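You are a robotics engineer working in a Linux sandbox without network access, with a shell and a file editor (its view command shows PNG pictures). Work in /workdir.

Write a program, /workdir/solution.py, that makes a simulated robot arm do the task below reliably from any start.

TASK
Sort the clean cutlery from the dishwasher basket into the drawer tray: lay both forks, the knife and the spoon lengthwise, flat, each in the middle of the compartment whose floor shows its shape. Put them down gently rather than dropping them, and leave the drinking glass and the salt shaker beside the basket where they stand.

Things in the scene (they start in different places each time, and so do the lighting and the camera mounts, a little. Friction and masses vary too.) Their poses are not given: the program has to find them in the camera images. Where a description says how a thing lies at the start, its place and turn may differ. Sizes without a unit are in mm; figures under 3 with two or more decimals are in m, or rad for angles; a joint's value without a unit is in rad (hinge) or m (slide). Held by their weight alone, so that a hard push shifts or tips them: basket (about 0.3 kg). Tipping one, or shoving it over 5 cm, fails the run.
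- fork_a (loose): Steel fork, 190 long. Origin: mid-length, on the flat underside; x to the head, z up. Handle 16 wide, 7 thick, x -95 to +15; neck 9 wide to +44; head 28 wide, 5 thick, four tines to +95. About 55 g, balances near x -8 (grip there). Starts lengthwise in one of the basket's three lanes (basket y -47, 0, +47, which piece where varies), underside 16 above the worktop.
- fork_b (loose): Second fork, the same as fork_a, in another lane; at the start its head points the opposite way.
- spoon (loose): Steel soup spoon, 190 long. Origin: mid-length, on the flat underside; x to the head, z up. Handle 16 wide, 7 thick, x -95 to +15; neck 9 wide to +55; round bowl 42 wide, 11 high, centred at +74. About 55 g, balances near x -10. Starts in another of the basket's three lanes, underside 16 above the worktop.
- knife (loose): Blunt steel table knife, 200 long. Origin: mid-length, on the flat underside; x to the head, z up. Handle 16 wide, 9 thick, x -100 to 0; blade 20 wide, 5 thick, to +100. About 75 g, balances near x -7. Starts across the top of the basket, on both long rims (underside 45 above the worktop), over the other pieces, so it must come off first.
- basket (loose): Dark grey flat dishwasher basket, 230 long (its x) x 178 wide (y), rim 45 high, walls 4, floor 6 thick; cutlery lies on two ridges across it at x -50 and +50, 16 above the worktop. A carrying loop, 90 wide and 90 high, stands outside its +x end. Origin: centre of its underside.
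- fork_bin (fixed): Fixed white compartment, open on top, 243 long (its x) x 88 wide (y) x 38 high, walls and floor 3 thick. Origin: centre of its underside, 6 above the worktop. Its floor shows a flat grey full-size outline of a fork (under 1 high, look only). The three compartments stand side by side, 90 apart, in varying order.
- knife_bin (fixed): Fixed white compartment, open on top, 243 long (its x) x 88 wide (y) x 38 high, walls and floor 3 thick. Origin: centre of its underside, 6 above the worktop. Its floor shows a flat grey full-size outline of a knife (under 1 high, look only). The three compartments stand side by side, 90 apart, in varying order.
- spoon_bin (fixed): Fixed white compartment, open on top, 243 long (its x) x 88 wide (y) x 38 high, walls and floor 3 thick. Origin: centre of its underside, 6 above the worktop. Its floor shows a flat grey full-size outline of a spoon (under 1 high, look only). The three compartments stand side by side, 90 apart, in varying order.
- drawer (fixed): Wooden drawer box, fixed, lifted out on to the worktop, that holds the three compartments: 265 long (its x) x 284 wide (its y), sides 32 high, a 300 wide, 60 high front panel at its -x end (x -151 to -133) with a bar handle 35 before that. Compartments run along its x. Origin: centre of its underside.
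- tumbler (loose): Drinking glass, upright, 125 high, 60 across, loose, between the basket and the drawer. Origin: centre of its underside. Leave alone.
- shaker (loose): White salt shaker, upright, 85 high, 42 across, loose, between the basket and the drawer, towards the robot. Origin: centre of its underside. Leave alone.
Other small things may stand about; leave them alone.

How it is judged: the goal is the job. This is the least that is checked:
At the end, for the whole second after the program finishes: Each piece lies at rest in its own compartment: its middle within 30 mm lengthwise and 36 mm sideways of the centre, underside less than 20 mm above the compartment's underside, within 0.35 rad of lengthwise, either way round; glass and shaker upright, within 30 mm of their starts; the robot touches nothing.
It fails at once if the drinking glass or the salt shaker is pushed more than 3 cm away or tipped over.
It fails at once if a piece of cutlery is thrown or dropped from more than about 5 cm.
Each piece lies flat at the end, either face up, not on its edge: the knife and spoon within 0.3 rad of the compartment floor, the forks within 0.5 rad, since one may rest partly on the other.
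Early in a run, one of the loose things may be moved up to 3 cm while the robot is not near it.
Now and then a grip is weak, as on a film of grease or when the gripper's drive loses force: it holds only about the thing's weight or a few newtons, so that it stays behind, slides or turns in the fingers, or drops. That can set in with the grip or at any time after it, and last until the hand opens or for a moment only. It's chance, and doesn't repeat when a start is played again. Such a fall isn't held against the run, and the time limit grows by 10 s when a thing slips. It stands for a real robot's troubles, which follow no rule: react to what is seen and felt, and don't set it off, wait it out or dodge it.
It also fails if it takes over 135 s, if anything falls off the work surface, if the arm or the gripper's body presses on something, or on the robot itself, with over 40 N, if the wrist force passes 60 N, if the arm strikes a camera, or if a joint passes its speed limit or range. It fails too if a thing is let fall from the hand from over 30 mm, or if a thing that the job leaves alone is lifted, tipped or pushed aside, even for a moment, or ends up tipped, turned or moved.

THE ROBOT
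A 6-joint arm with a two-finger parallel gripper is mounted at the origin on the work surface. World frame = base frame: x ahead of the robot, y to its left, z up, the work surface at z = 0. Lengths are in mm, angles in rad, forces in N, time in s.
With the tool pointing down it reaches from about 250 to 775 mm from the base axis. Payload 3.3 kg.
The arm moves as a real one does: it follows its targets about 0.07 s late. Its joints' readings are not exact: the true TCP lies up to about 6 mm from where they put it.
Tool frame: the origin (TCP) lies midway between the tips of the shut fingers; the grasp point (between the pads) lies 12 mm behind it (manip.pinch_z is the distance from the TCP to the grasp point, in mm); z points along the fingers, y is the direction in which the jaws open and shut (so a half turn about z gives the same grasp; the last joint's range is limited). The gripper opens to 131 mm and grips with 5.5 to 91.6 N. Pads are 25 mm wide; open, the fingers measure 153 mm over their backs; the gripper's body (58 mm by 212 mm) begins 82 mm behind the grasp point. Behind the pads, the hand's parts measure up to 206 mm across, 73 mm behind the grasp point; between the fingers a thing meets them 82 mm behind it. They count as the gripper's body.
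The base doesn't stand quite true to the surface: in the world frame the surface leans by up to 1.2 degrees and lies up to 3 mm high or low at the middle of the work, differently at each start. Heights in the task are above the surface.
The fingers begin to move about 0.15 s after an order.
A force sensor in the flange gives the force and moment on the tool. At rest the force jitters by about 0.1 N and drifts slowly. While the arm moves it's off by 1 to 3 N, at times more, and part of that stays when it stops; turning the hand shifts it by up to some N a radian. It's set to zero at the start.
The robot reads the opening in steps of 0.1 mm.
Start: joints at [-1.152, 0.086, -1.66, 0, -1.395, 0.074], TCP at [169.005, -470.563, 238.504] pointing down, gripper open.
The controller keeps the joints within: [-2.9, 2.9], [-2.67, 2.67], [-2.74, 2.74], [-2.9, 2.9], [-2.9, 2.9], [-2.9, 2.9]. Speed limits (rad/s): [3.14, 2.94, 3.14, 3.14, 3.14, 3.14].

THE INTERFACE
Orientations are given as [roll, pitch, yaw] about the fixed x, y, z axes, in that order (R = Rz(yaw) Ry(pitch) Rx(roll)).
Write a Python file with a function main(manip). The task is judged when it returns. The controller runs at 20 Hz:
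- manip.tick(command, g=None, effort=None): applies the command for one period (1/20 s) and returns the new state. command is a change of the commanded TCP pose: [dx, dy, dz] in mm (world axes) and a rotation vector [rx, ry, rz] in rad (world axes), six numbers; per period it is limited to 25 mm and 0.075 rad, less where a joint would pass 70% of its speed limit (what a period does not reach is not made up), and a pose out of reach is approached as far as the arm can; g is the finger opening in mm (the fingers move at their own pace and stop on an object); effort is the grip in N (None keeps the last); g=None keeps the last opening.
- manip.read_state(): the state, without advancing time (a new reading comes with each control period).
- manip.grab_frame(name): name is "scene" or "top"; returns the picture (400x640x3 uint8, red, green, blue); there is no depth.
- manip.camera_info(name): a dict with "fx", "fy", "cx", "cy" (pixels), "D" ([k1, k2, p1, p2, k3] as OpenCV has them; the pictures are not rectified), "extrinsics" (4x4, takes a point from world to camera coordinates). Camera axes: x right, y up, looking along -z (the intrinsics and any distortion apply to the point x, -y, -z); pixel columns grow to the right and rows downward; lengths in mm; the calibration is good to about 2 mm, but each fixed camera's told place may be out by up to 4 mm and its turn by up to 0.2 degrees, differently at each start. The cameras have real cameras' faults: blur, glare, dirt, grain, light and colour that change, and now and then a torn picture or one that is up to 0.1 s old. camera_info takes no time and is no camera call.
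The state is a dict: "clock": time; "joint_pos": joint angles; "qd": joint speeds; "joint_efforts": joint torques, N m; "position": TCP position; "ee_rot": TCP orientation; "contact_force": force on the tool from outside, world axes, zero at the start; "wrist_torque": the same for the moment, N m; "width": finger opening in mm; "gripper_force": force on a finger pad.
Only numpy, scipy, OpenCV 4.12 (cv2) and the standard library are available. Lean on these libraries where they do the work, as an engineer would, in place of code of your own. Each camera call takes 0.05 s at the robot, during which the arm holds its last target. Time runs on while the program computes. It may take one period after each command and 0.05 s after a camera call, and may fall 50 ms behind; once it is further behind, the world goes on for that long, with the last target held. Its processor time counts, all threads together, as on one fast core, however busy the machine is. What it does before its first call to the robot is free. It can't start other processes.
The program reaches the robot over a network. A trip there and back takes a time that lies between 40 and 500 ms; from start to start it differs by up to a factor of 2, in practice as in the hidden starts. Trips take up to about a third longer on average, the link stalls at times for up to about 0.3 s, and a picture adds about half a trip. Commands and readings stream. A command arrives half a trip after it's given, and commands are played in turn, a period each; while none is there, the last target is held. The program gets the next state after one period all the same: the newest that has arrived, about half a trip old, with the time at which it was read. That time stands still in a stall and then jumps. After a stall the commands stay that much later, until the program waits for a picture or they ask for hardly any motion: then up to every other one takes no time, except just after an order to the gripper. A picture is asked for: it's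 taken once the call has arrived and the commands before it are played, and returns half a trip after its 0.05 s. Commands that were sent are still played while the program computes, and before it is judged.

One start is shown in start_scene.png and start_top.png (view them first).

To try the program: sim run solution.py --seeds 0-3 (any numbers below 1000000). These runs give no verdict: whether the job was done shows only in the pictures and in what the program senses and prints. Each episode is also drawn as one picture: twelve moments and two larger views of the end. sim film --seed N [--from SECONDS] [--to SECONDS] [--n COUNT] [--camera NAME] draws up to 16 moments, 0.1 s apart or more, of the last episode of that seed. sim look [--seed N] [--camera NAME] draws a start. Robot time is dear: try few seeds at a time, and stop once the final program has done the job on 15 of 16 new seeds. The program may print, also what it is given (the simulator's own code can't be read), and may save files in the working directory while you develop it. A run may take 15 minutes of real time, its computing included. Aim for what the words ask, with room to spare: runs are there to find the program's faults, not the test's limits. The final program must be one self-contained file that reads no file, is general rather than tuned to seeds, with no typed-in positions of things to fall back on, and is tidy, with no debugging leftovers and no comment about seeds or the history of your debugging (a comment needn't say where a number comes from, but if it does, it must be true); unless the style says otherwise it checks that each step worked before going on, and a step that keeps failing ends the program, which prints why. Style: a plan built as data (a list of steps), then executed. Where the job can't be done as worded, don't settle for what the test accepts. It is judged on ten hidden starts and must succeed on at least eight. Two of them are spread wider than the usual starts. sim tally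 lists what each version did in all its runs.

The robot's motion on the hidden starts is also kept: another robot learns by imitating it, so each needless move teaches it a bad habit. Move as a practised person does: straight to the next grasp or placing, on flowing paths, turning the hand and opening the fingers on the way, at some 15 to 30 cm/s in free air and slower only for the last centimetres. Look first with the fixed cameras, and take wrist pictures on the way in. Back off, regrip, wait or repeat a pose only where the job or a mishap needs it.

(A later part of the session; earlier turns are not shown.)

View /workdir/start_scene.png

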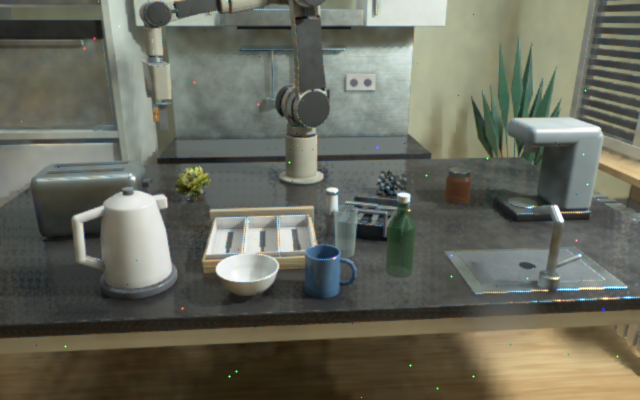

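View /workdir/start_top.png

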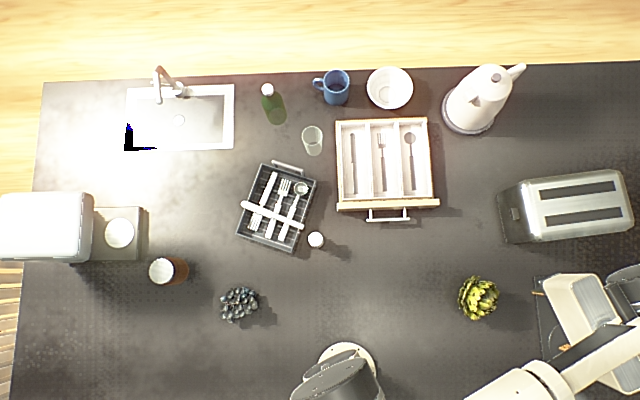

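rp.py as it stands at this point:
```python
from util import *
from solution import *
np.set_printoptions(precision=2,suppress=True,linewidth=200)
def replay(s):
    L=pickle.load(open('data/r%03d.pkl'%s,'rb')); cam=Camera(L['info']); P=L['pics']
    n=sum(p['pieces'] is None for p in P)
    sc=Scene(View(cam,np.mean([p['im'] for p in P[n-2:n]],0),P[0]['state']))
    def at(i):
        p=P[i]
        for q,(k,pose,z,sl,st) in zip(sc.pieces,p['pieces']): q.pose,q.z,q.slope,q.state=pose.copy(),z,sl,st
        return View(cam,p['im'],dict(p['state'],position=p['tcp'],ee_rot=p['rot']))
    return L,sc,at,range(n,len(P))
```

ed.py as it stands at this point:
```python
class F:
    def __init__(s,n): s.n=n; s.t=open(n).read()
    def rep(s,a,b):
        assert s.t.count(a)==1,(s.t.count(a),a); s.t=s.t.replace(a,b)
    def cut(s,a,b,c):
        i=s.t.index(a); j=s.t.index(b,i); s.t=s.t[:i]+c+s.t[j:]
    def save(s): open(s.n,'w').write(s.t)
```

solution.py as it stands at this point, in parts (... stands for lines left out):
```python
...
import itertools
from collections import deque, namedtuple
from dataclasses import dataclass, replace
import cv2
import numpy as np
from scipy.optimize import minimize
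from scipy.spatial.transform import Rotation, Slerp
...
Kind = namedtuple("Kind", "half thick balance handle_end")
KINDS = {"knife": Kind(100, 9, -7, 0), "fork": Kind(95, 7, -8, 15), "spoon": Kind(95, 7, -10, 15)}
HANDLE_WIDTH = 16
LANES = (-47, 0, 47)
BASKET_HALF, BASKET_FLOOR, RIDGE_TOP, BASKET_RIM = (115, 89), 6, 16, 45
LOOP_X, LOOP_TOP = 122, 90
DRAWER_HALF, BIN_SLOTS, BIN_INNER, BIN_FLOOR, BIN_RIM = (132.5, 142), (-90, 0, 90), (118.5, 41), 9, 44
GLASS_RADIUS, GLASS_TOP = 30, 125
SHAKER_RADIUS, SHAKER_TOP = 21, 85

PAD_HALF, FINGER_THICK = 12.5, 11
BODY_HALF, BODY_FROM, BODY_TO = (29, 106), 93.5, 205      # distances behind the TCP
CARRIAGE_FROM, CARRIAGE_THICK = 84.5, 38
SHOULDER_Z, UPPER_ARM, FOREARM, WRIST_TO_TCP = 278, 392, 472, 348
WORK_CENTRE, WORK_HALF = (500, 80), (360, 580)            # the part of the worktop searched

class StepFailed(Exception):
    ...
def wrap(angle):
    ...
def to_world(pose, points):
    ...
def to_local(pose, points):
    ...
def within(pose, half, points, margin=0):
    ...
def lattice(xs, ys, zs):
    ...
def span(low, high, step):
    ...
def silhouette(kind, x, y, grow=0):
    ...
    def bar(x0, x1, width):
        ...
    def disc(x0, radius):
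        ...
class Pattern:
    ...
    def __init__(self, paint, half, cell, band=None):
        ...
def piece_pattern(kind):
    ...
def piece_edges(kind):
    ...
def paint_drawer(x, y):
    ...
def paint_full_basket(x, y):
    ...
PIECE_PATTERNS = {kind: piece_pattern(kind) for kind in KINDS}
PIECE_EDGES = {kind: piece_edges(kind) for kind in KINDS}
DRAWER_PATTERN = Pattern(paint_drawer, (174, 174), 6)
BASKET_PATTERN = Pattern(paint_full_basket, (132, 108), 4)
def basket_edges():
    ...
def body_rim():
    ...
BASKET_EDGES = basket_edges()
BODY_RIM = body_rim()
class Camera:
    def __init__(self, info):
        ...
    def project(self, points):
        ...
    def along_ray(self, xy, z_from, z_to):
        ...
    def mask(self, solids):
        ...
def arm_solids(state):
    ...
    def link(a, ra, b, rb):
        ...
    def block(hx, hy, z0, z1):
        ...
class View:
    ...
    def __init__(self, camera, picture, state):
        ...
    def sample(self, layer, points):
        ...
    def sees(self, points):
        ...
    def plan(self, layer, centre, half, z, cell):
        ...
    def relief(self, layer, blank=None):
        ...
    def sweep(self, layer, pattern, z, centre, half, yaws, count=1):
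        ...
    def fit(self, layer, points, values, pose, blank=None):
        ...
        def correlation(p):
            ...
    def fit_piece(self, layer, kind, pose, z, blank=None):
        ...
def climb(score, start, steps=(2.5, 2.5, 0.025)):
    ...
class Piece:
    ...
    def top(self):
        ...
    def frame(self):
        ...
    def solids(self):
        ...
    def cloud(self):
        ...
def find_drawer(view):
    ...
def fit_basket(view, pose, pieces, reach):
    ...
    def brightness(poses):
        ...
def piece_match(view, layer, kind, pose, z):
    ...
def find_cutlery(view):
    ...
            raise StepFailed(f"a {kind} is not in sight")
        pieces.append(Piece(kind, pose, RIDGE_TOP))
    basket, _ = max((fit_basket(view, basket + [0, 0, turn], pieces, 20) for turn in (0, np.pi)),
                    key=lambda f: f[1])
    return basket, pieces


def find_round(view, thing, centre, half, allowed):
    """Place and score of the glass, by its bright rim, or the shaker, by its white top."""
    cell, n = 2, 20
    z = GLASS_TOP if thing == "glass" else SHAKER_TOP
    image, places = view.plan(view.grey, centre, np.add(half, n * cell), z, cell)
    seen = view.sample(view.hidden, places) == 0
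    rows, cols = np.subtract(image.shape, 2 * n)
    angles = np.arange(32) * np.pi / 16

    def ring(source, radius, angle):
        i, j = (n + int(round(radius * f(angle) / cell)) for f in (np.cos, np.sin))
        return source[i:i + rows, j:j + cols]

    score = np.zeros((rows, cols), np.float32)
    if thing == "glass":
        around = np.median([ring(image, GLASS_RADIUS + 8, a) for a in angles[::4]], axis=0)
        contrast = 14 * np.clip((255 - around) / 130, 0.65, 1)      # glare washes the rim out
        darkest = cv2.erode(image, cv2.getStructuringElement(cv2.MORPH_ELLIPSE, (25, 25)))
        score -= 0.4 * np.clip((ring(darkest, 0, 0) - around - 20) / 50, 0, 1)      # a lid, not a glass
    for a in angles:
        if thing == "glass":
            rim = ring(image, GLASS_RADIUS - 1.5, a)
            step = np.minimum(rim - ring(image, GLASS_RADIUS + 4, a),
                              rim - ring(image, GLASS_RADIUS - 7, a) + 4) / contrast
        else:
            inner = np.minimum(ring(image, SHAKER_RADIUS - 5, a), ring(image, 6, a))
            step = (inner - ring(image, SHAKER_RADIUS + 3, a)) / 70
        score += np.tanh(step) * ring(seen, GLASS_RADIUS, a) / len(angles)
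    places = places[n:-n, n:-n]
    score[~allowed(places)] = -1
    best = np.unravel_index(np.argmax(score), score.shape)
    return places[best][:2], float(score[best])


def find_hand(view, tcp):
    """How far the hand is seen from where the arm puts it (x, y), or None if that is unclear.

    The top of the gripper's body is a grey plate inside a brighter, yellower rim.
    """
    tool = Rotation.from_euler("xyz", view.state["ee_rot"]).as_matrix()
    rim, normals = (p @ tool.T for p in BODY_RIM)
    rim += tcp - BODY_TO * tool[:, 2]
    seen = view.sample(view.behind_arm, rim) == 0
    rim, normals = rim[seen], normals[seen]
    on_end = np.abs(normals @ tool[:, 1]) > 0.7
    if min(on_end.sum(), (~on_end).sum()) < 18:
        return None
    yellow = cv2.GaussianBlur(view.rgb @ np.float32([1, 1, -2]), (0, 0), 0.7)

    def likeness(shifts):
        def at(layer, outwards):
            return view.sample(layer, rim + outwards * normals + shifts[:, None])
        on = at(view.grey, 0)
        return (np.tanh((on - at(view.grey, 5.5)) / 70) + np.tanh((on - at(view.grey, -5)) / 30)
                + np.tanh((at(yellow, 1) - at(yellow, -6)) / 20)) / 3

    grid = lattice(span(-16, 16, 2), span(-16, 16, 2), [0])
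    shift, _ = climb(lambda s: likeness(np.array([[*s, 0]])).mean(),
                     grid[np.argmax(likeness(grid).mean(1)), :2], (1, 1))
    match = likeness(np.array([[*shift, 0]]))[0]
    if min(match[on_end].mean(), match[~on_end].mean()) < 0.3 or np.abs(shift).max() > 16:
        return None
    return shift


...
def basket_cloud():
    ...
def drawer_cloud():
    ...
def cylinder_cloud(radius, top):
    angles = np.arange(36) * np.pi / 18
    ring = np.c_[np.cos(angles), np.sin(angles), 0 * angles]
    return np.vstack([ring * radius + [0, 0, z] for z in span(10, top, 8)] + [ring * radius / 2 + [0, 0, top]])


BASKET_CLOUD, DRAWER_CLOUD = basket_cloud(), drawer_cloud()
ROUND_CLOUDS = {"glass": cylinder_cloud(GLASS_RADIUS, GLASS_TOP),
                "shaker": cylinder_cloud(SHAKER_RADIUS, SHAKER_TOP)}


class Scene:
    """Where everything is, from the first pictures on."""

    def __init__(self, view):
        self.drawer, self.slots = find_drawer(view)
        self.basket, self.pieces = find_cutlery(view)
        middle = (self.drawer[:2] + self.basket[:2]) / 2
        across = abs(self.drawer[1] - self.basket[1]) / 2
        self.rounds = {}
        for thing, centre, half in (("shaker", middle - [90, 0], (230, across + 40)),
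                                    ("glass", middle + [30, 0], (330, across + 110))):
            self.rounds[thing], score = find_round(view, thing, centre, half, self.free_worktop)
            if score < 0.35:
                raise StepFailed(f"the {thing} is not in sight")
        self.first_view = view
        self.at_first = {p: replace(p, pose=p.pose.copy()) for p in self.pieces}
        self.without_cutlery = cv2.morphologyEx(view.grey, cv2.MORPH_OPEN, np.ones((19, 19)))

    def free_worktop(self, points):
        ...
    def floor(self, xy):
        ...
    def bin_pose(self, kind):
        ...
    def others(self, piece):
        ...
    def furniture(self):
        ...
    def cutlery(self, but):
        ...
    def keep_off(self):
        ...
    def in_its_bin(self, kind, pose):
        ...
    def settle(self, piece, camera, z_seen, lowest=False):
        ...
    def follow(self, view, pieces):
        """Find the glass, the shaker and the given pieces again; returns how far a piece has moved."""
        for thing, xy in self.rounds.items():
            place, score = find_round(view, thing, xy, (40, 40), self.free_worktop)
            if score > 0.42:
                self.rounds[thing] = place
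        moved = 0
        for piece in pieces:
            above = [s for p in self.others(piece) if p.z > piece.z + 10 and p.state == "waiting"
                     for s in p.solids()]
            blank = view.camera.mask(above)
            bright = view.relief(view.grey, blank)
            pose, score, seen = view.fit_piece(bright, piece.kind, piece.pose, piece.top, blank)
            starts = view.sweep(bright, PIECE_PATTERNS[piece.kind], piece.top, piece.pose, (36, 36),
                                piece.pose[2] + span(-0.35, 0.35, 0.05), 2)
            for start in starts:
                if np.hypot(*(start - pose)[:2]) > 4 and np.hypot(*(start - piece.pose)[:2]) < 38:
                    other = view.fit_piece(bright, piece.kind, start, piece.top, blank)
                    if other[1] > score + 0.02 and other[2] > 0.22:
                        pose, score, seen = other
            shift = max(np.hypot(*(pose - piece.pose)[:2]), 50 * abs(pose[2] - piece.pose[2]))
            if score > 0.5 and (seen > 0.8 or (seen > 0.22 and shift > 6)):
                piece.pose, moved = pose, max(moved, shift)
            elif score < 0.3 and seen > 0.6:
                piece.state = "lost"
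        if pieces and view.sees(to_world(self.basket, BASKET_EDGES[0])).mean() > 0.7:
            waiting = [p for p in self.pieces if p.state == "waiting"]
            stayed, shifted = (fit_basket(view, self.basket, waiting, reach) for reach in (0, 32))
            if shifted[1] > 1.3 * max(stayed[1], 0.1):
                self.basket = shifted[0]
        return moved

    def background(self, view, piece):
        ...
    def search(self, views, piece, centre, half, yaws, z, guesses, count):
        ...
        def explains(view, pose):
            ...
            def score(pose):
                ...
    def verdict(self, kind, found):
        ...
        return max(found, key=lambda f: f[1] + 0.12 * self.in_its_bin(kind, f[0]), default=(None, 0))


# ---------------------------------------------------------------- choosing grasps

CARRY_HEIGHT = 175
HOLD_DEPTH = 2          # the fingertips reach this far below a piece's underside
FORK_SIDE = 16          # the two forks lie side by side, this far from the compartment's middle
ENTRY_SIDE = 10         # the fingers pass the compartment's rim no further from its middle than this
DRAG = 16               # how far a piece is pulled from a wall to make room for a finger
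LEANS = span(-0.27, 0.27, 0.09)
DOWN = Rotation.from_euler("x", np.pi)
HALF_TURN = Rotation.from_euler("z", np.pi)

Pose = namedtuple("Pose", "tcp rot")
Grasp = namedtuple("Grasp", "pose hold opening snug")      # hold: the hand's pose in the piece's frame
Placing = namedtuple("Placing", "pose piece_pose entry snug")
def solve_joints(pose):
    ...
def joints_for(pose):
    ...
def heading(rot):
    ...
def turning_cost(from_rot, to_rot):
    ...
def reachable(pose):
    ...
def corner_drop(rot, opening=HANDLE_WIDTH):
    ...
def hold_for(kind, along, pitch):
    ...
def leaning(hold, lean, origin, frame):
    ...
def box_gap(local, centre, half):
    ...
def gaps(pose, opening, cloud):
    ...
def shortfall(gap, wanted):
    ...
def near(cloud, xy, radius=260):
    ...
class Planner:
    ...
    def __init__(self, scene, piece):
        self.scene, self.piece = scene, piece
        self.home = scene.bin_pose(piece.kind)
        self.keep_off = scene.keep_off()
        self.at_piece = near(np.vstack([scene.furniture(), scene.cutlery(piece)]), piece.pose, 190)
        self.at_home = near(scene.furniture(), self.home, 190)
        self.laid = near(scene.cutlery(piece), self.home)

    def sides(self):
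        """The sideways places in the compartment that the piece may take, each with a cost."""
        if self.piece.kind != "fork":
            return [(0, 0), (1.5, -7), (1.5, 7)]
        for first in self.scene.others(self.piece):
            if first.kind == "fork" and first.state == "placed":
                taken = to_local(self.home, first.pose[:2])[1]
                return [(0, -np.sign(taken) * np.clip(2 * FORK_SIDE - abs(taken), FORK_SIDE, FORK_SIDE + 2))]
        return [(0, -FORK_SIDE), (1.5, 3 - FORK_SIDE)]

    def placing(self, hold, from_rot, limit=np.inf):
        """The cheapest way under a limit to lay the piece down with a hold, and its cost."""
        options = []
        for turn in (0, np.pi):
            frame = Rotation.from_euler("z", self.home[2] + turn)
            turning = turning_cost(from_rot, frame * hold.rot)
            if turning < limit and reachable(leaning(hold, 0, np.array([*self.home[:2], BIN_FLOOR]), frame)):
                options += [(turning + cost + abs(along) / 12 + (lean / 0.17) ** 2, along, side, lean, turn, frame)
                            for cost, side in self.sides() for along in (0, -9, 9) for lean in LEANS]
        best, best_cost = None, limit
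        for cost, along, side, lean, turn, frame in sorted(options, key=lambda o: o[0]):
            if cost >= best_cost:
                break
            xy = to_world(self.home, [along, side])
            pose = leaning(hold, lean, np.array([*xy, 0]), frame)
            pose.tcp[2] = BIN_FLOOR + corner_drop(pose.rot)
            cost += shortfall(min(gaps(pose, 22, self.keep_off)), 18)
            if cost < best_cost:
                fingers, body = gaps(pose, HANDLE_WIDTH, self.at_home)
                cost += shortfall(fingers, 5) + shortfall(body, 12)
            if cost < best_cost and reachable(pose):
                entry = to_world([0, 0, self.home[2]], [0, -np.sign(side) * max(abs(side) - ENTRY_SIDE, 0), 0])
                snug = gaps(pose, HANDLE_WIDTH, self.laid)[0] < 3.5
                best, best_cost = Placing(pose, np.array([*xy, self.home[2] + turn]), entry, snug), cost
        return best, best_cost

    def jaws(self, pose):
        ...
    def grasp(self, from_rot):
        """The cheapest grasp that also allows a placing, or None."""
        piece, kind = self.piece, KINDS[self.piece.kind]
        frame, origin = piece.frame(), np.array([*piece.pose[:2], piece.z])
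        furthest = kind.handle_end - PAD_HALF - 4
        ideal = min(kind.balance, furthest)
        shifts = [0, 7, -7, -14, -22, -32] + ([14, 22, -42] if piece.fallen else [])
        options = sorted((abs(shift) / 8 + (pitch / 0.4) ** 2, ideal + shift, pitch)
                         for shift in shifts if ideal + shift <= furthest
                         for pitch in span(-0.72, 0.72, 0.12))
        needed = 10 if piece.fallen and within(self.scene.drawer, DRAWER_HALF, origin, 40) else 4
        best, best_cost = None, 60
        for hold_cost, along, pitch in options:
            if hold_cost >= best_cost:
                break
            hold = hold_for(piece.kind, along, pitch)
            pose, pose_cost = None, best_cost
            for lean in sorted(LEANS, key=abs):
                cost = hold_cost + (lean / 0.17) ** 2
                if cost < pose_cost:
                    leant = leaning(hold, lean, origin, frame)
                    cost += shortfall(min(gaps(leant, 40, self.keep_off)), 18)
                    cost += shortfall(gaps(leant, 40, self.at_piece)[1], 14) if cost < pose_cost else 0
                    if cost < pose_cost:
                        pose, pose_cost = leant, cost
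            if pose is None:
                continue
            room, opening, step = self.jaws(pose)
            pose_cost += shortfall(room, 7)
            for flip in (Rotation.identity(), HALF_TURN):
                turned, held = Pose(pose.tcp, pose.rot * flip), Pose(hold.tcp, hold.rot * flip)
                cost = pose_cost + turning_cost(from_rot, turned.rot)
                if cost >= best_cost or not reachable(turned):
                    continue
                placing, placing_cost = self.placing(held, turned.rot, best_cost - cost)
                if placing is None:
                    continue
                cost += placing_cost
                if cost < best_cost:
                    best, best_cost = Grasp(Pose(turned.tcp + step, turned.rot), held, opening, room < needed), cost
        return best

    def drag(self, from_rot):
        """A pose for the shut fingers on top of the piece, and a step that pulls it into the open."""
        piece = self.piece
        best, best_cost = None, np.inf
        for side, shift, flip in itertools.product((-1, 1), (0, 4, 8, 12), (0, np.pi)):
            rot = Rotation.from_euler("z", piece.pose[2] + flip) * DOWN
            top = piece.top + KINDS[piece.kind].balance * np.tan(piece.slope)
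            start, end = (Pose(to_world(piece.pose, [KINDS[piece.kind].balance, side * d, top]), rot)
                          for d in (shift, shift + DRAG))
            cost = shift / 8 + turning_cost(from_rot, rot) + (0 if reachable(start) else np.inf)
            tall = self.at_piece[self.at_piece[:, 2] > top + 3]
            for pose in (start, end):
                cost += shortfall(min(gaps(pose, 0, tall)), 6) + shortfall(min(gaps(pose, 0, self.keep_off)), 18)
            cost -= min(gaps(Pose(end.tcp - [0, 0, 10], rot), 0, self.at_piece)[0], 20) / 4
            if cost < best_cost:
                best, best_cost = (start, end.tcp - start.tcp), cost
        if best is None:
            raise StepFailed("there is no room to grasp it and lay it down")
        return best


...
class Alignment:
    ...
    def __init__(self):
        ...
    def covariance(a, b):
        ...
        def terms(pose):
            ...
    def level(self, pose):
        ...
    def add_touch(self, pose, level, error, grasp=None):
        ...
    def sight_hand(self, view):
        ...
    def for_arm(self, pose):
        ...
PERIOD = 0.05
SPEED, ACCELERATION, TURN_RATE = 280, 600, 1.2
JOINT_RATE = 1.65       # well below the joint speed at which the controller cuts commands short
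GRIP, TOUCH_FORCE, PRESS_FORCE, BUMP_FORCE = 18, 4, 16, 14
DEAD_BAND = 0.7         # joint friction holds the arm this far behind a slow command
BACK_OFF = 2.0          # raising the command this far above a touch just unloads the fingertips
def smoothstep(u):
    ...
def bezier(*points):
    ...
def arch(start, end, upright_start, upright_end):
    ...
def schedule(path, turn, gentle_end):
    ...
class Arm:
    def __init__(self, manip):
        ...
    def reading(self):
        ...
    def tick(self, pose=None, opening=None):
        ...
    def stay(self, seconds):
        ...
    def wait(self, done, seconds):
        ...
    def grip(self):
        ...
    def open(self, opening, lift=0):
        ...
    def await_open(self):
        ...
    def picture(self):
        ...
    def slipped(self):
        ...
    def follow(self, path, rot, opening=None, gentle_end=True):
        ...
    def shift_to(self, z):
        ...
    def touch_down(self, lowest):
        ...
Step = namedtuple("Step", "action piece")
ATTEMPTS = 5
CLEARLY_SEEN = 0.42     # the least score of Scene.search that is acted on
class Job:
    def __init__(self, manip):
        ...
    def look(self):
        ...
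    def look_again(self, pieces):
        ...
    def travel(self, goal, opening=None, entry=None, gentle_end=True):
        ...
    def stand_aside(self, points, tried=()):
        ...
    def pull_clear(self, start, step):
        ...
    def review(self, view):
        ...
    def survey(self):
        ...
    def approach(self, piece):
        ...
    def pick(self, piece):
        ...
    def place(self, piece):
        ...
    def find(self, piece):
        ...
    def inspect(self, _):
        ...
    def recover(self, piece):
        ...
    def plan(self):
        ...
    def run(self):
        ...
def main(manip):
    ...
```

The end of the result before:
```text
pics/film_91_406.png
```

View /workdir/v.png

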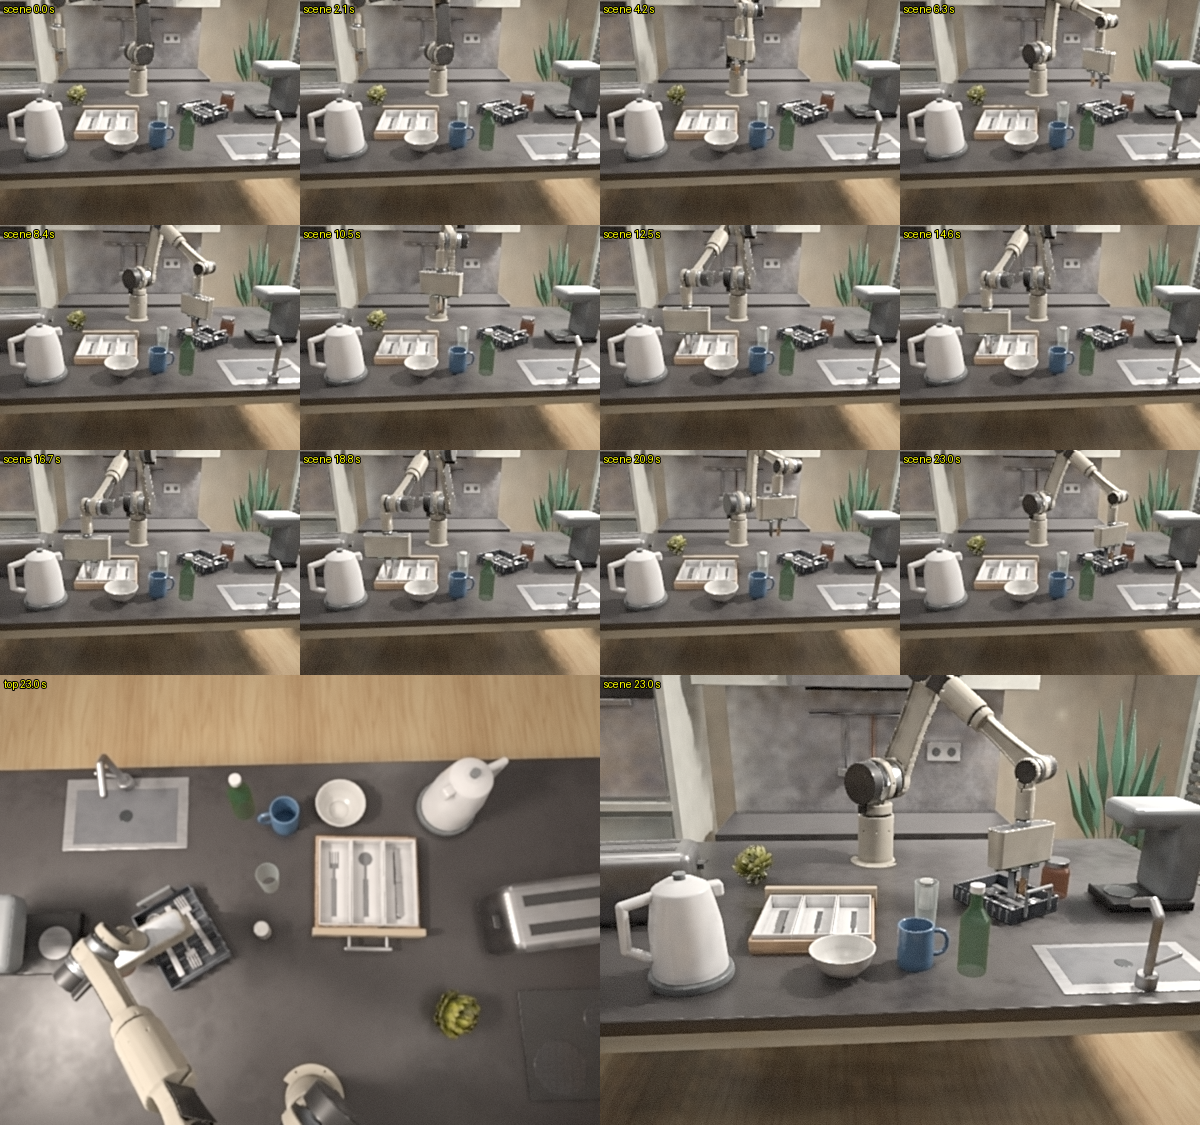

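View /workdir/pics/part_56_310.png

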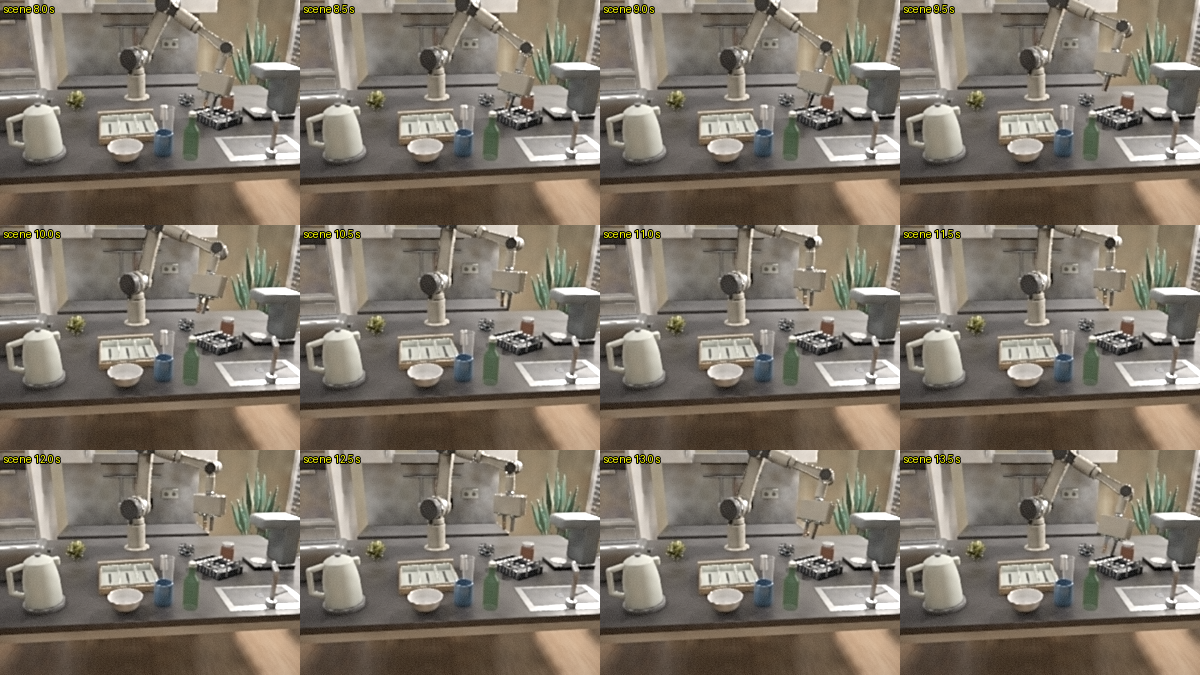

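```bash
cd /workdir && cat > t23.py <<'E'
from util import *
d=load(12); print(d.keys())
t=np.mean(d['top'][:2],0).astype('u1'); s=np.mean(d['scene'][:2],0).astype('u1')
cv2.imwrite('v.png',np.vstack([cv2.resize(a,None,fx=2.5,fy=2.5,interpolation=cv2.INTER_CUBIC) for a in (t,s)])[...,::-1])
E
python3 t23.py; sim look --seed 406 --camera top; ls looks | wc -l; cat util.py
```

View /workdir/v.png

```text
dict_keys(['state', 'top_info', 'top', 'scene_info', 'scene'])
picture: /workdir/pics/look_62.png
60
import pickle,glob,cv2,numpy as np
def load(s): return pickle.load(open('data/s%03d.pkl'%s,'rb'))
def proj(info,P):
    E=info['extrinsics']; c=P@E[:3,:3].T+E[:3,3]
    x=c[...,0]/-c[...,2]; y=c[...,1]/c[...,2]
    k1,k2,p1,p2,k3=info['D']; r=x*x+y*y; f=1+r*(k1+r*(k2+r*k3))
    return np.stack([info['fx']*(x*f+2*p1*x*y+p2*(r+2*x*x))+info['cx'], info['fy']*(y*f+p1*(r+2*y*y)+2*p2*x*y)+info['cy']],-1)
def ortho(info,img,z,x0,x1,y0,y1,res):
    X,Y=np.meshgrid(np.arange(x1,x0,-res),np.arange(y1,y0,-res),indexing='ij')
    uv=proj(info,np.stack([X,Y,X*0+z],-1)).astype('f4')
    return cv2.remap(img,uv[...,0],uv[...,1],cv2.INTER_CUBIC)
```

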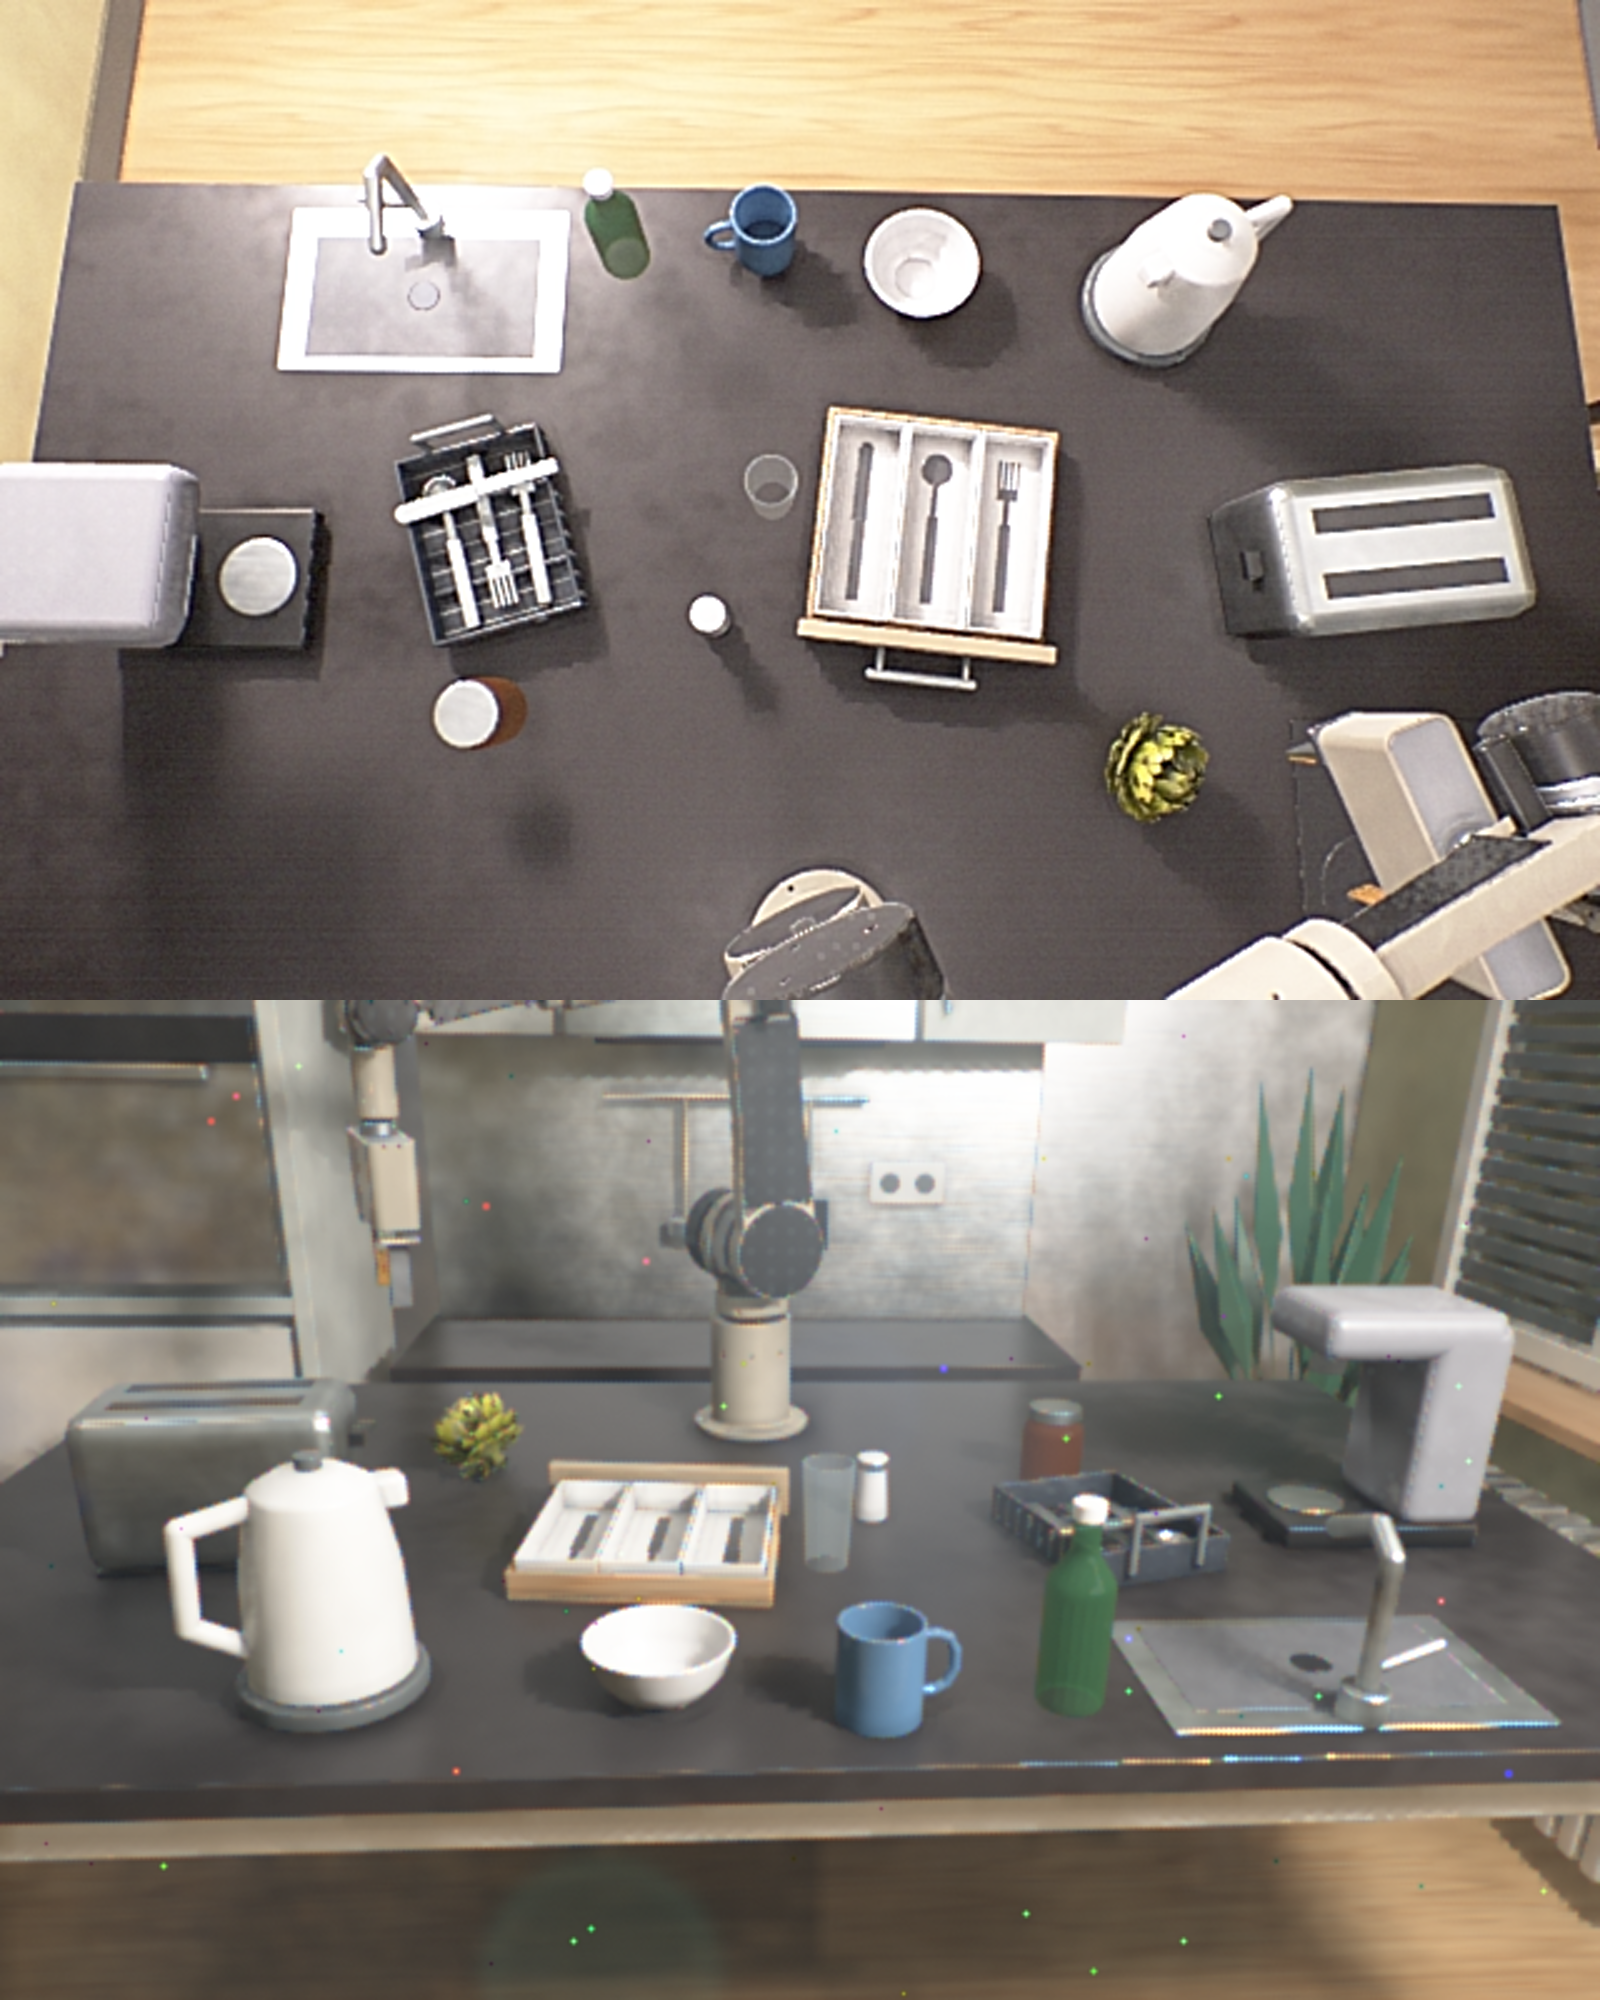

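```bash
cd /workdir && cat > t24.py <<'E'
from rp import *
from scipy.optimize import least_squares
d=load(12); T,S=Camera(d['top_info']),Camera(d['scene_info'])
def tri(a,b):
    a=(np.array(a)+.5)/2.5-.5; b=(np.array(b)-[0,1000]+.5)/2.5-.5
    r=least_squares(lambda p:np.r_[proj(d['top_info'],p)-a,proj(d['scene_info'],p)-b],[500,200,100.]); return r.x.round(),round(r.cost,1)
for n,a,b in (('jar lid',(466,713),(1055,1406)),('bottle cap',(598,181),(1090,1502)),('mug rim',(764,214),(880,1620)),('bowl',(923,262),(658,1640)),('kettle knob',(1219,229),(307,1456)),('kettle spout',(1285,205),(170,1530)),('coffee far corner',(170,466),(1335,1318)),('coffee near',(155,644),(1280,1290)),('drip',(259,575),(1305,1498)),('artichoke',(1160,770),(478,1410)),('toaster',(1290,490),(320,1412)),('tap',(378,248),(1335,1525)),('glass',(771,480),(828,1462))):
    print(n,tri(a,b))
z=tri((466,713),(1055,1406))[0]; print(np.linalg.norm(T.project(z+[0,33,0])-T.project(z))*2.5)
E
python3 t24.py; mkdir -p looks2; for s in 406 $(seq 500 559); do f=$(sim look --seed $s --camera top | awk '{print $NF}'); mv $f looks2/$s.png; done; ls looks2 | wc -l
```

```text
jar lid (array([266., 399.,  97.]), np.float64(0.1))
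bottle cap (array([849., 263., 198.]), np.float64(0.0))
mug rim (array([864.,  80.,  96.]), np.float64(0.0))
bowl (array([ 822., -118.,   60.]), np.float64(0.2))
kettle knob (array([ 787., -416.,  232.]), np.float64(0.1))
kettle spout (array([ 841., -519.,  188.]), np.float64(0.0))
coffee far corner (array([499., 644., 273.]), np.float64(2.2))
coffee near (array([332., 647., 263.]), np.float64(1.6))
drip (array([424., 682.,  22.]), np.float64(0.2))
artichoke (array([ 206., -371.,   85.]), np.float64(0.0))
toaster (array([ 506., -490.,  184.]), np.float64(3.2))
tap (array([790., 522., 145.]), np.float64(0.3))
glass (array([526.,  67., 120.]), np.float64(0.0))
30.052017
61
```

```bash
cd /workdir && cp solution.py old_sol.py && cat > e38.py <<'E'
from ed import F
f=F('part1.py')
f.rep('''GLASS_RADIUS, GLASS_TOP = 30, 125
SHAKER_RADIUS, SHAKER_TOP = 21, 85
''','''ROUNDS = {"glass": (30, 125), "shaker": (21, 85), "jar": (36, 100)}      # radius of the top, height
GLASS_TOP = ROUNDS["glass"][1]
''')
f.cut('def find_round','def find_hand','''def find_round(view, thing, centre, half, allowed):
    """Place and score of the glass, by its bright rim, or the shaker or a jar, by its light top."""
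    cell, n = 2, 24
    radius, z = ROUNDS[thing]
    image, places = view.plan(view.grey, centre, np.add(half, n * cell), z, cell)
    seen = view.sample(view.hidden, places) == 0
    rows, cols = np.subtract(image.shape, 2 * n)
    angles = np.arange(32) * np.pi / 16

    def ring(source, distance, angle):
        i, j = (n + int(round(distance * f(angle) / cell)) for f in (np.cos, np.sin))
        return source[i:i + rows, j:j + cols]

    score = np.zeros((rows, cols), np.float32)
    if thing == "glass":
        around = np.median([ring(image, radius + 8, a) for a in angles[::4]], axis=0)
        contrast = 14 * np.clip((255 - around) / 130, 0.65, 1)      # glare washes the rim out
        darkest = cv2.erode(image, cv2.getStructuringElement(cv2.MORPH_ELLIPSE, (25, 25)))
        score -= 0.4 * np.clip((ring(darkest, 0, 0) - around - 20) / 50, 0, 1)      # a lid, not a glass
    if thing == "jar":          # its red side shows beside the lid
        red = cv2.blur(view.sample(view.rgb, places) @ np.float32([1, -1, 0]), (7, 7))
        beside = [ring(red, radius + 10, a) for a in angles[::2]]
        score += 0.4 * np.tanh((np.max(beside, axis=0) - ring(red, 0, 0)) / 20) - 0.4
    for a in angles:
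        if thing == "glass":
            rim = ring(image, radius - 1.5, a)
            step = np.minimum(rim - ring(image, radius + 4, a), rim - ring(image, radius - 7, a) + 4) / contrast
        else:
            inner = np.minimum(ring(image, radius - 5, a), ring(image, 6, a))
            step = (inner - ring(image, radius + 3, a)) / 70
        score += np.tanh(step) * ring(seen, max(radius, 30), a) / len(angles)
    places = places[n:-n, n:-n]
    score[~allowed(places)] = -1
    best = np.unravel_index(np.argmax(score), score.shape)
    return places[best][:2], float(score[best])


''')
f.save()
f=F('part2.py')
f.cut('ROUND_CLOUDS = {','\n\nclass Scene','''ROUND_CLOUDS = {thing: cylinder_cloud(radius + 4 * (thing == "jar"), top) for thing, (radius, top) in ROUNDS.items()}
''')
f.rep('''        self.first_view = view
''','''        jar, score = find_round(view, "jar", self.basket, (270, 250), self.free_worktop)
        if score > 0.3:
            self.rounds["jar"] = jar
        self.first_view = view
''')
f.rep('"""Find the glass, the shaker and the given pieces again;','"""Find the round things and the given pieces again;')
f.rep('''        self.keep_off = scene.keep_off()
''','''        self.keep_off = scene.keep_off()
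        corners = lattice([-1, 1], [-1, 1], [0])[:, :2]
        self.work_area = cv2.convexHull(np.float32([(0, 0), *to_world(scene.basket, corners * BASKET_HALF),
                                                    *to_world(scene.drawer, corners * DRAWER_HALF)]))
''')
f.rep('''    def sides(self):''','''    def risk(self, pose, opening, sink=0):
        """The cost of coming near a round thing, or of tilting the wrist out over the kitchen's other things."""
        wrist = pose.tcp - WRIST_TO_TCP * pose.rot.apply([0, 0, 1])
        outside = max(-cv2.pointPolygonTest(self.work_area, wrist[:2].tolist(), True), 0)
        lowest = Pose(pose.tcp - [0, 0, sink], pose.rot)
        return shortfall(min(gaps(lowest, opening, self.keep_off)), 18 - sink / 2) + (outside / 45) ** 2

    def sides(self):''')
f.rep("cost += shortfall(min(gaps(pose, 22, self.keep_off)), 18)","cost += self.risk(pose, 22)")
f.rep("cost += shortfall(min(gaps(leant, 40, self.keep_off)), 18)","cost += self.risk(leant, 40, FLOOR_REACH)")
f.rep(" + shortfall(min(gaps(pose, 0, self.keep_off)), 18)"," + self.risk(pose, 0)")
f.rep("FORK_SIDE = 16 ","FLOOR_REACH = 8         # and this much further when they feel for the basket's floor\nFORK_SIDE = 16 ")
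f.save()
E
python3 e38.py; cat part1.py part2.py > solution.py; cat > t25.py <<'E'
import time,sys,os
from util import *
import solution as S, old_sol as O
from solution import *
from multiprocessing import Pool
np.set_printoptions(precision=2,suppress=True,linewidth=200)
st=load(0)['state']
infos=[load(s)['top_info'] for s in range(26)]; nom=dict(infos[0],extrinsics=np.mean([i['extrinsics'] for i in infos],0))
items=[(s,infos[s],np.mean(load(s)['top'][:2],0)) for s in range(26)]+[(int(os.path.basename(f)[:-4]),nom,cv2.imread(f)[...,::-1].astype(float)) for f in sorted(glob.glob('looks*/*.png'))]
coffee=lattice(span(325,505,10),span(625,700,15),span(220,280,15)); kettle=np.vstack([cylinder_cloud(75,200)+[787,-416,0]])
def one(it):
    s,info,im=it; out=dict(s=s)
    for name,M in (('new',S),('old',O)):
        v=M.View(M.Camera(info),im,st); t=time.process_time()
        try: sc=M.Scene(v)
        except M.StepFailed as e: out['fail']=str(e); return out
        if name=='new':
            out['t']=time.process_time()-t; out['jar']=find_round(v,'jar',sc.basket,(270,250),sc.free_worktop); jar=sc.rounds.get('jar')
            out['jar2']=find_round(v,'jar',sc.basket,(270,250),lambda P:sc.free_worktop(P)&(np.linalg.norm(P[...,:2]-out['jar'][0],axis=-1)>50))[1]
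            gr,pl=v.plan((im[...,1]-np.maximum(im[...,0],im[...,2])).astype('f4'),(800,200),(200,250),70,3); m=cv2.blur(gr,(9,9)); bt=pl[np.unravel_index(m.argmax(),m.shape)]
            cl=dict(coffee=coffee,kettle=kettle,bottle=cylinder_cloud(30,170)+[*bt[:2],0],jar=ROUND_CLOUDS['jar']+[*(jar if jar is not None else (0,900)),0],glass=ROUND_CLOUDS['glass']+[*sc.rounds['glass'],0],shaker=ROUND_CLOUDS['shaker']+[*sc.rounds['shaker'],0])
            o=im.astype('u1').copy(); a=np.linspace(0,6.28,24)
            for k,g in sc.rounds.items(): r,z=ROUNDS[k]; cv2.polylines(o,[(v.camera.project(np.c_[g[0]+(r+6)*np.cos(a),g[1]+(r+6)*np.sin(a),a*0+z])*8).astype('i4')],True,dict(glass=(255,0,255),shaker=(255,0,0),jar=(0,255,0))[k],1,cv2.LINE_AA,3)
            cv2.putText(o,str(s),(70,135),0,.5,(255,0,0),1); out['im']=o[120:330,70:400]; out['jd']=np.hypot(*(out['jar'][0]-sc.basket[:2]))
        rot=Rotation.from_euler('xyz',st['ee_rot']); G={k:999 for k in cl}; tilt=[]; tp=0
        for p in sc.pieces:
            t=time.process_time(); P=M.Planner(sc,p); g=P.grasp(rot); tp=max(tp,time.process_time()-t)
            if g is None: out['fail']=name+' no grasp'; return out
            pl,_=P.placing(g.hold,g.pose.rot); p.state='placed'; p.pose=pl.piece_pose; p.z=9; rot=pl.pose.rot; tilt.append(np.arccos(-g.pose.rot.apply([0,0,1])[2]))
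            for pose in (Pose(g.pose.tcp-[0,0,8],g.pose.rot),pl.pose):
                q=solve_joints(pose); w=pose.tcp-348*pose.rot.apply([0,0,1]); left=np.array([-np.sin(q[0]),np.cos(q[0]),0])
                balls=[(w+u*left,46) for u in (0,50,95)]+[(pose.tcp-d*pose.rot.apply([0,0,1]),30) for d in (230,270,310)]
                for k,c in cl.items(): G[k]=min(G[k],*gaps(pose,36,c),*[np.linalg.norm(c-b,axis=1).min()-r for b,r in balls])
        out[name]=G; out[name+'tilt']=tilt; out[name+'tp']=tp
    return out
R=Pool(8).map(one,items)
print([(r['s'],r['fail']) for r in R if 'fail' in r]); ims=[r['im'] for r in sorted([r for r in R if 'im' in r],key=lambda r:r['jar'][1])]
print('jar scores',[(r['s'],round(r['jar'][1],2),int(r['jd'])) for r in sorted([r for r in R if 'jar' in r],key=lambda r:r['jar'][1])])
R=[r for r in R if 'fail' not in r]; print('second',np.sort([r['jar2'] for r in R])[-8:], 't',np.max([r['t'] for r in R]))
for n in ('old','new'):
    print(n,'tilt>0.2',np.mean(np.array([r[n+'tilt'] for r in R])>.2,0),'plan s',np.sort([r[n+'tp'] for r in R])[-4:])
    for k in R[0][n]: print('  ',k,[(r['s'],int(r[n][k])) for r in sorted(R,key=lambda r:r[n][k])[:7]])
pickle.dump(ims,open('ims.pkl','wb'))
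E
python3 t25.py
```

```text
[(521, 'the shaker is not in sight'), (528, 'the shaker is not in sight'), (537, 'the shaker is not in sight')]
jar scores [(158, -0.09, 322), (515, -0.08, 268), (135, -0.05, 211), (131, -0.03, 233), (145, -0.02, 239), (545, -0.02, 301), (556, -0.02, 257), (13, -0.01, 192), (16, -0.01, 278), (11, 0.03, 336), (554, 0.03, 168), (146, 0.03, 293), (151, 0.03, 306), (144, 0.04, 234), (553, 0.04, 164), (526, 0.05, 159), (514, 0.05, 270), (559, 0.05, 312), (543, 0.05, 286), (120, 0.05, 275), (149, 0.06, 177), (538, 0.06, 281), (148, 0.06, 219), (508, 0.06, 365), (15, 0.07, 170), (523, 0.08, 248), (104, 0.09, 323), (534, 0.09, 257), (535, 0.09, 259), (519, 0.09, 276), (121, 0.09, 186), (4, 0.1, 286), (101, 0.1, 338), (516, 0.11, 338), (540, 0.11, 297), (14, 0.11, 295), (125, 0.11, 175), (541, 0.12, 246), (2, 0.12, 172), (115, 0.12, 312), (123, 0.13, 291), (510, 0.14, 204), (513, 0.14, 238), (152, 0.14, 267), (18, 0.15, 298), (127, 0.15, 276), (546, 0.16, 193), (501, 0.16, 146), (542, 0.16, 187), (133, 0.17, 226), (147, 0.17, 281), (517, 0.19, 192), (10, 0.2, 207), (525, 0.21, 339), (107, 0.21, 243), (9, 0.21, 282), (551, 0.22, 214), (126, 0.23, 198), (520, 0.23, 333), (111, 0.24, 206), (106, 0.25, 353), (6, 0.31, 184), (114, 0.31, 273), (22, 0.35, 164), (110, 0.38, 290), (552, 0.4, 225), (558, 0.41, 242), (105, 0.41, 265), (533, 0.44, 253), (157, 0.45, 230), (156, 0.47, 225), (116, 0.47, 179), (136, 0.54, 302), (557, 0.57, 283), (25, 0.61, 266), (150, 0.63, 220), (102, 0.64, 216), (548, 0.65, 267), (547, 0.65, 342), (518, 0.74, 324), (119, 0.76, 242), (23, 0.77, 212), (134, 0.77, 256), (3, 0.79, 266), (549, 0.79, 278), (503, 0.8, 273), (112, 0.82, 225), (108, 0.82, 265), (113, 0.82, 307), (5, 0.82, 306), (140, 0.82, 278), (536, 0.83, 223), (154, 0.83, 187), (532, 0.84, 241), (17, 0.85, 357), (406, 0.85, 184), (21, 0.85, 257), (529, 0.86, 230), (143, 0.86, 302), (142, 0.86, 188), (124, 0.87, 329), (527, 0.87, 222), (507, 0.87, 276), (20, 0.88, 273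), (550, 0.88, 273), (512, 0.88, 194), (103, 0.88, 262), (153, 0.89, 282), (19, 0.89, 239), (122, 0.89, 287), (24, 0.9, 215), (505, 0.9, 299), (137, 0.9, 264), (128, 0.9, 186), (118, 0.91, 267), (141, 0.91, 263), (155, 0.91, 326), (509, 0.91, 222), (506, 0.92, 267), (1, 0.92, 290), (544, 0.92, 224), (500, 0.93, 251), (139, 0.93, 356), (530, 0.93, 328), (109, 0.94, 254), (539, 0.94, 189), (0, 0.94, 239), (504, 0.94, 184), (7, 0.94, 222), (129, 0.94, 169), (159, 0.95, 261), (100, 0.95, 279), (117, 0.95, 221), (555, 0.95, 229), (524, 0.95, 262), (12, 0.95, 210), (132, 0.95, 337), (522, 0.96, 232), (511, 0.96, 272), (130, 0.96, 274), (138, 0.96, 320), (502, 0.97, 254), (531, 0.97, 308), (8, 0.97, 203)]
second [0.21 0.21 0.23 0.25 0.26 0.28 0.32 0.43] t 1.456037747999999
old tilt>0.2 [0.06 0.08 0.12 0.08] plan s [0.63 0.71 0.72 0.8 ]
   coffee [(140, 38), (116, 50), (512, 56), (533, 65), (12, 67), (8, 76), (7, 78)]
   kettle [(556, 9), (535, 46), (113, 53), (144, 55), (131, 55), (25, 56), (139, 59)]
   bottle [(123, 59), (139, 60), (148, 70), (114, 72), (508, 76), (147, 77), (2, 83)]
   jar [(116, 0), (129, 0), (142, 0), (406, 0), (504, 0), (128, 4), (6, 10)]
   glass [(508, 8), (118, 9), (517, 9), (556, 9), (534, 12), (554, 12), (525, 12)]
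   shaker [(104, 7), (2, 12), (144, 14), (126, 14), (151, 14), (500, 14), (547, 14)]
new tilt>0.2 [0.05 0.08 0.1  0.08] plan s [0.85 0.86 0.88 1.  ]
   coffee [(140, 38), (116, 52), (512, 56), (533, 65), (12, 67), (128, 68), (8, 76)]
   kettle [(535, 46), (515, 51), (113, 53), (144, 55), (131, 55), (25, 56), (139, 59)]
   bottle [(123, 59), (148, 70), (114, 72), (508, 76), (147, 77), (139, 81), (149, 91)]
   jar [(6, 11), (116, 12), (128, 13), (504, 13), (129, 14), (406, 16), (8, 16)]
   glass [(6, 11), (534, 12), (542, 12), (508, 12), (554, 12), (525, 12), (9, 12)]
   shaker [(144, 14), (126, 14), (151, 14), (500, 14), (547, 14), (129, 14), (133, 14)]
/workdir/t25.py:29: RuntimeWarning: invalid value encountered in arccos
  pl,_=P.placing(g.hold,g.pose.rot); p.state='placed'; p.pose=pl.piece_pose; p.z=9; rot=pl.pose.rot; tilt.append(np.arccos(-g.pose.rot.apply([0,0,1])[2]))
/workdir/t25.py:29: RuntimeWarning: invalid value encountered in arccos
  pl,_=P.placing(g.hold,g.pose.rot); p.state='placed'; p.pose=pl.piece_pose; p.z=9; rot=pl.pose.rot; tilt.append(np.arccos(-g.pose.rot.apply([0,0,1])[2]))
/workdir/t25.py:29: RuntimeWarning: invalid value encountered in arccos
  pl,_=P.placing(g.hold,g.pose.rot); p.state='placed'; p.pose=pl.piece_pose; p.z=9; rot=pl.pose.rot; tilt.append(np.arccos(-g.pose.rot.apply([0,0,1])[2]))
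/workdir/t25.py:29: RuntimeWarning: invalid value encountered in arccos
  pl,_=P.placing(g.hold,g.pose.rot); p.state='placed'; p.pose=pl.piece_pose; p.z=9; rot=pl.pose.rot; tilt.append(np.arccos(-g.pose.rot.apply([0,0,1])[2]))
/workdir/t25.py:29: RuntimeWarning: invalid value encountered in arccos
  pl,_=P.placing(g.hold,g.pose.rot); p.state='placed'; p.pose=pl.piece_pose; p.z=9; rot=pl.pose.rot; tilt.append(np.arccos(-g.pose.rot.apply([0,0,1])[2]))
/workdir/t25.py:29: RuntimeWarning: invalid value encountered in arccos
  pl,_=P.placing(g.hold,g.pose.rot); p.state='placed'; p.pose=pl.piece_pose; p.z=9; rot=pl.pose.rot; tilt.append(np.arccos(-g.pose.rot.apply([0,0,1])[2]))
/workdir/t25.py:29: RuntimeWarning: invalid value encountered in arccos
  pl,_=P.placing(g.hold,g.pose.rot); p.state='placed'; p.pose=pl.piece_pose; p.z=9; rot=pl.pose.rot; tilt.append(np.arccos(-g.pose.rot.apply([0,0,1])[2]))
/workdir/t25.py:29: RuntimeWarning: invalid value encountered in arccos
  pl,_=P.placing(g.hold,g.pose.rot); p.state='placed'; p.pose=pl.piece_pose; p.z=9; rot=pl.pose.rot; tilt.append(np.arccos(-g.pose.rot.apply([0,0,1])[2]))
```

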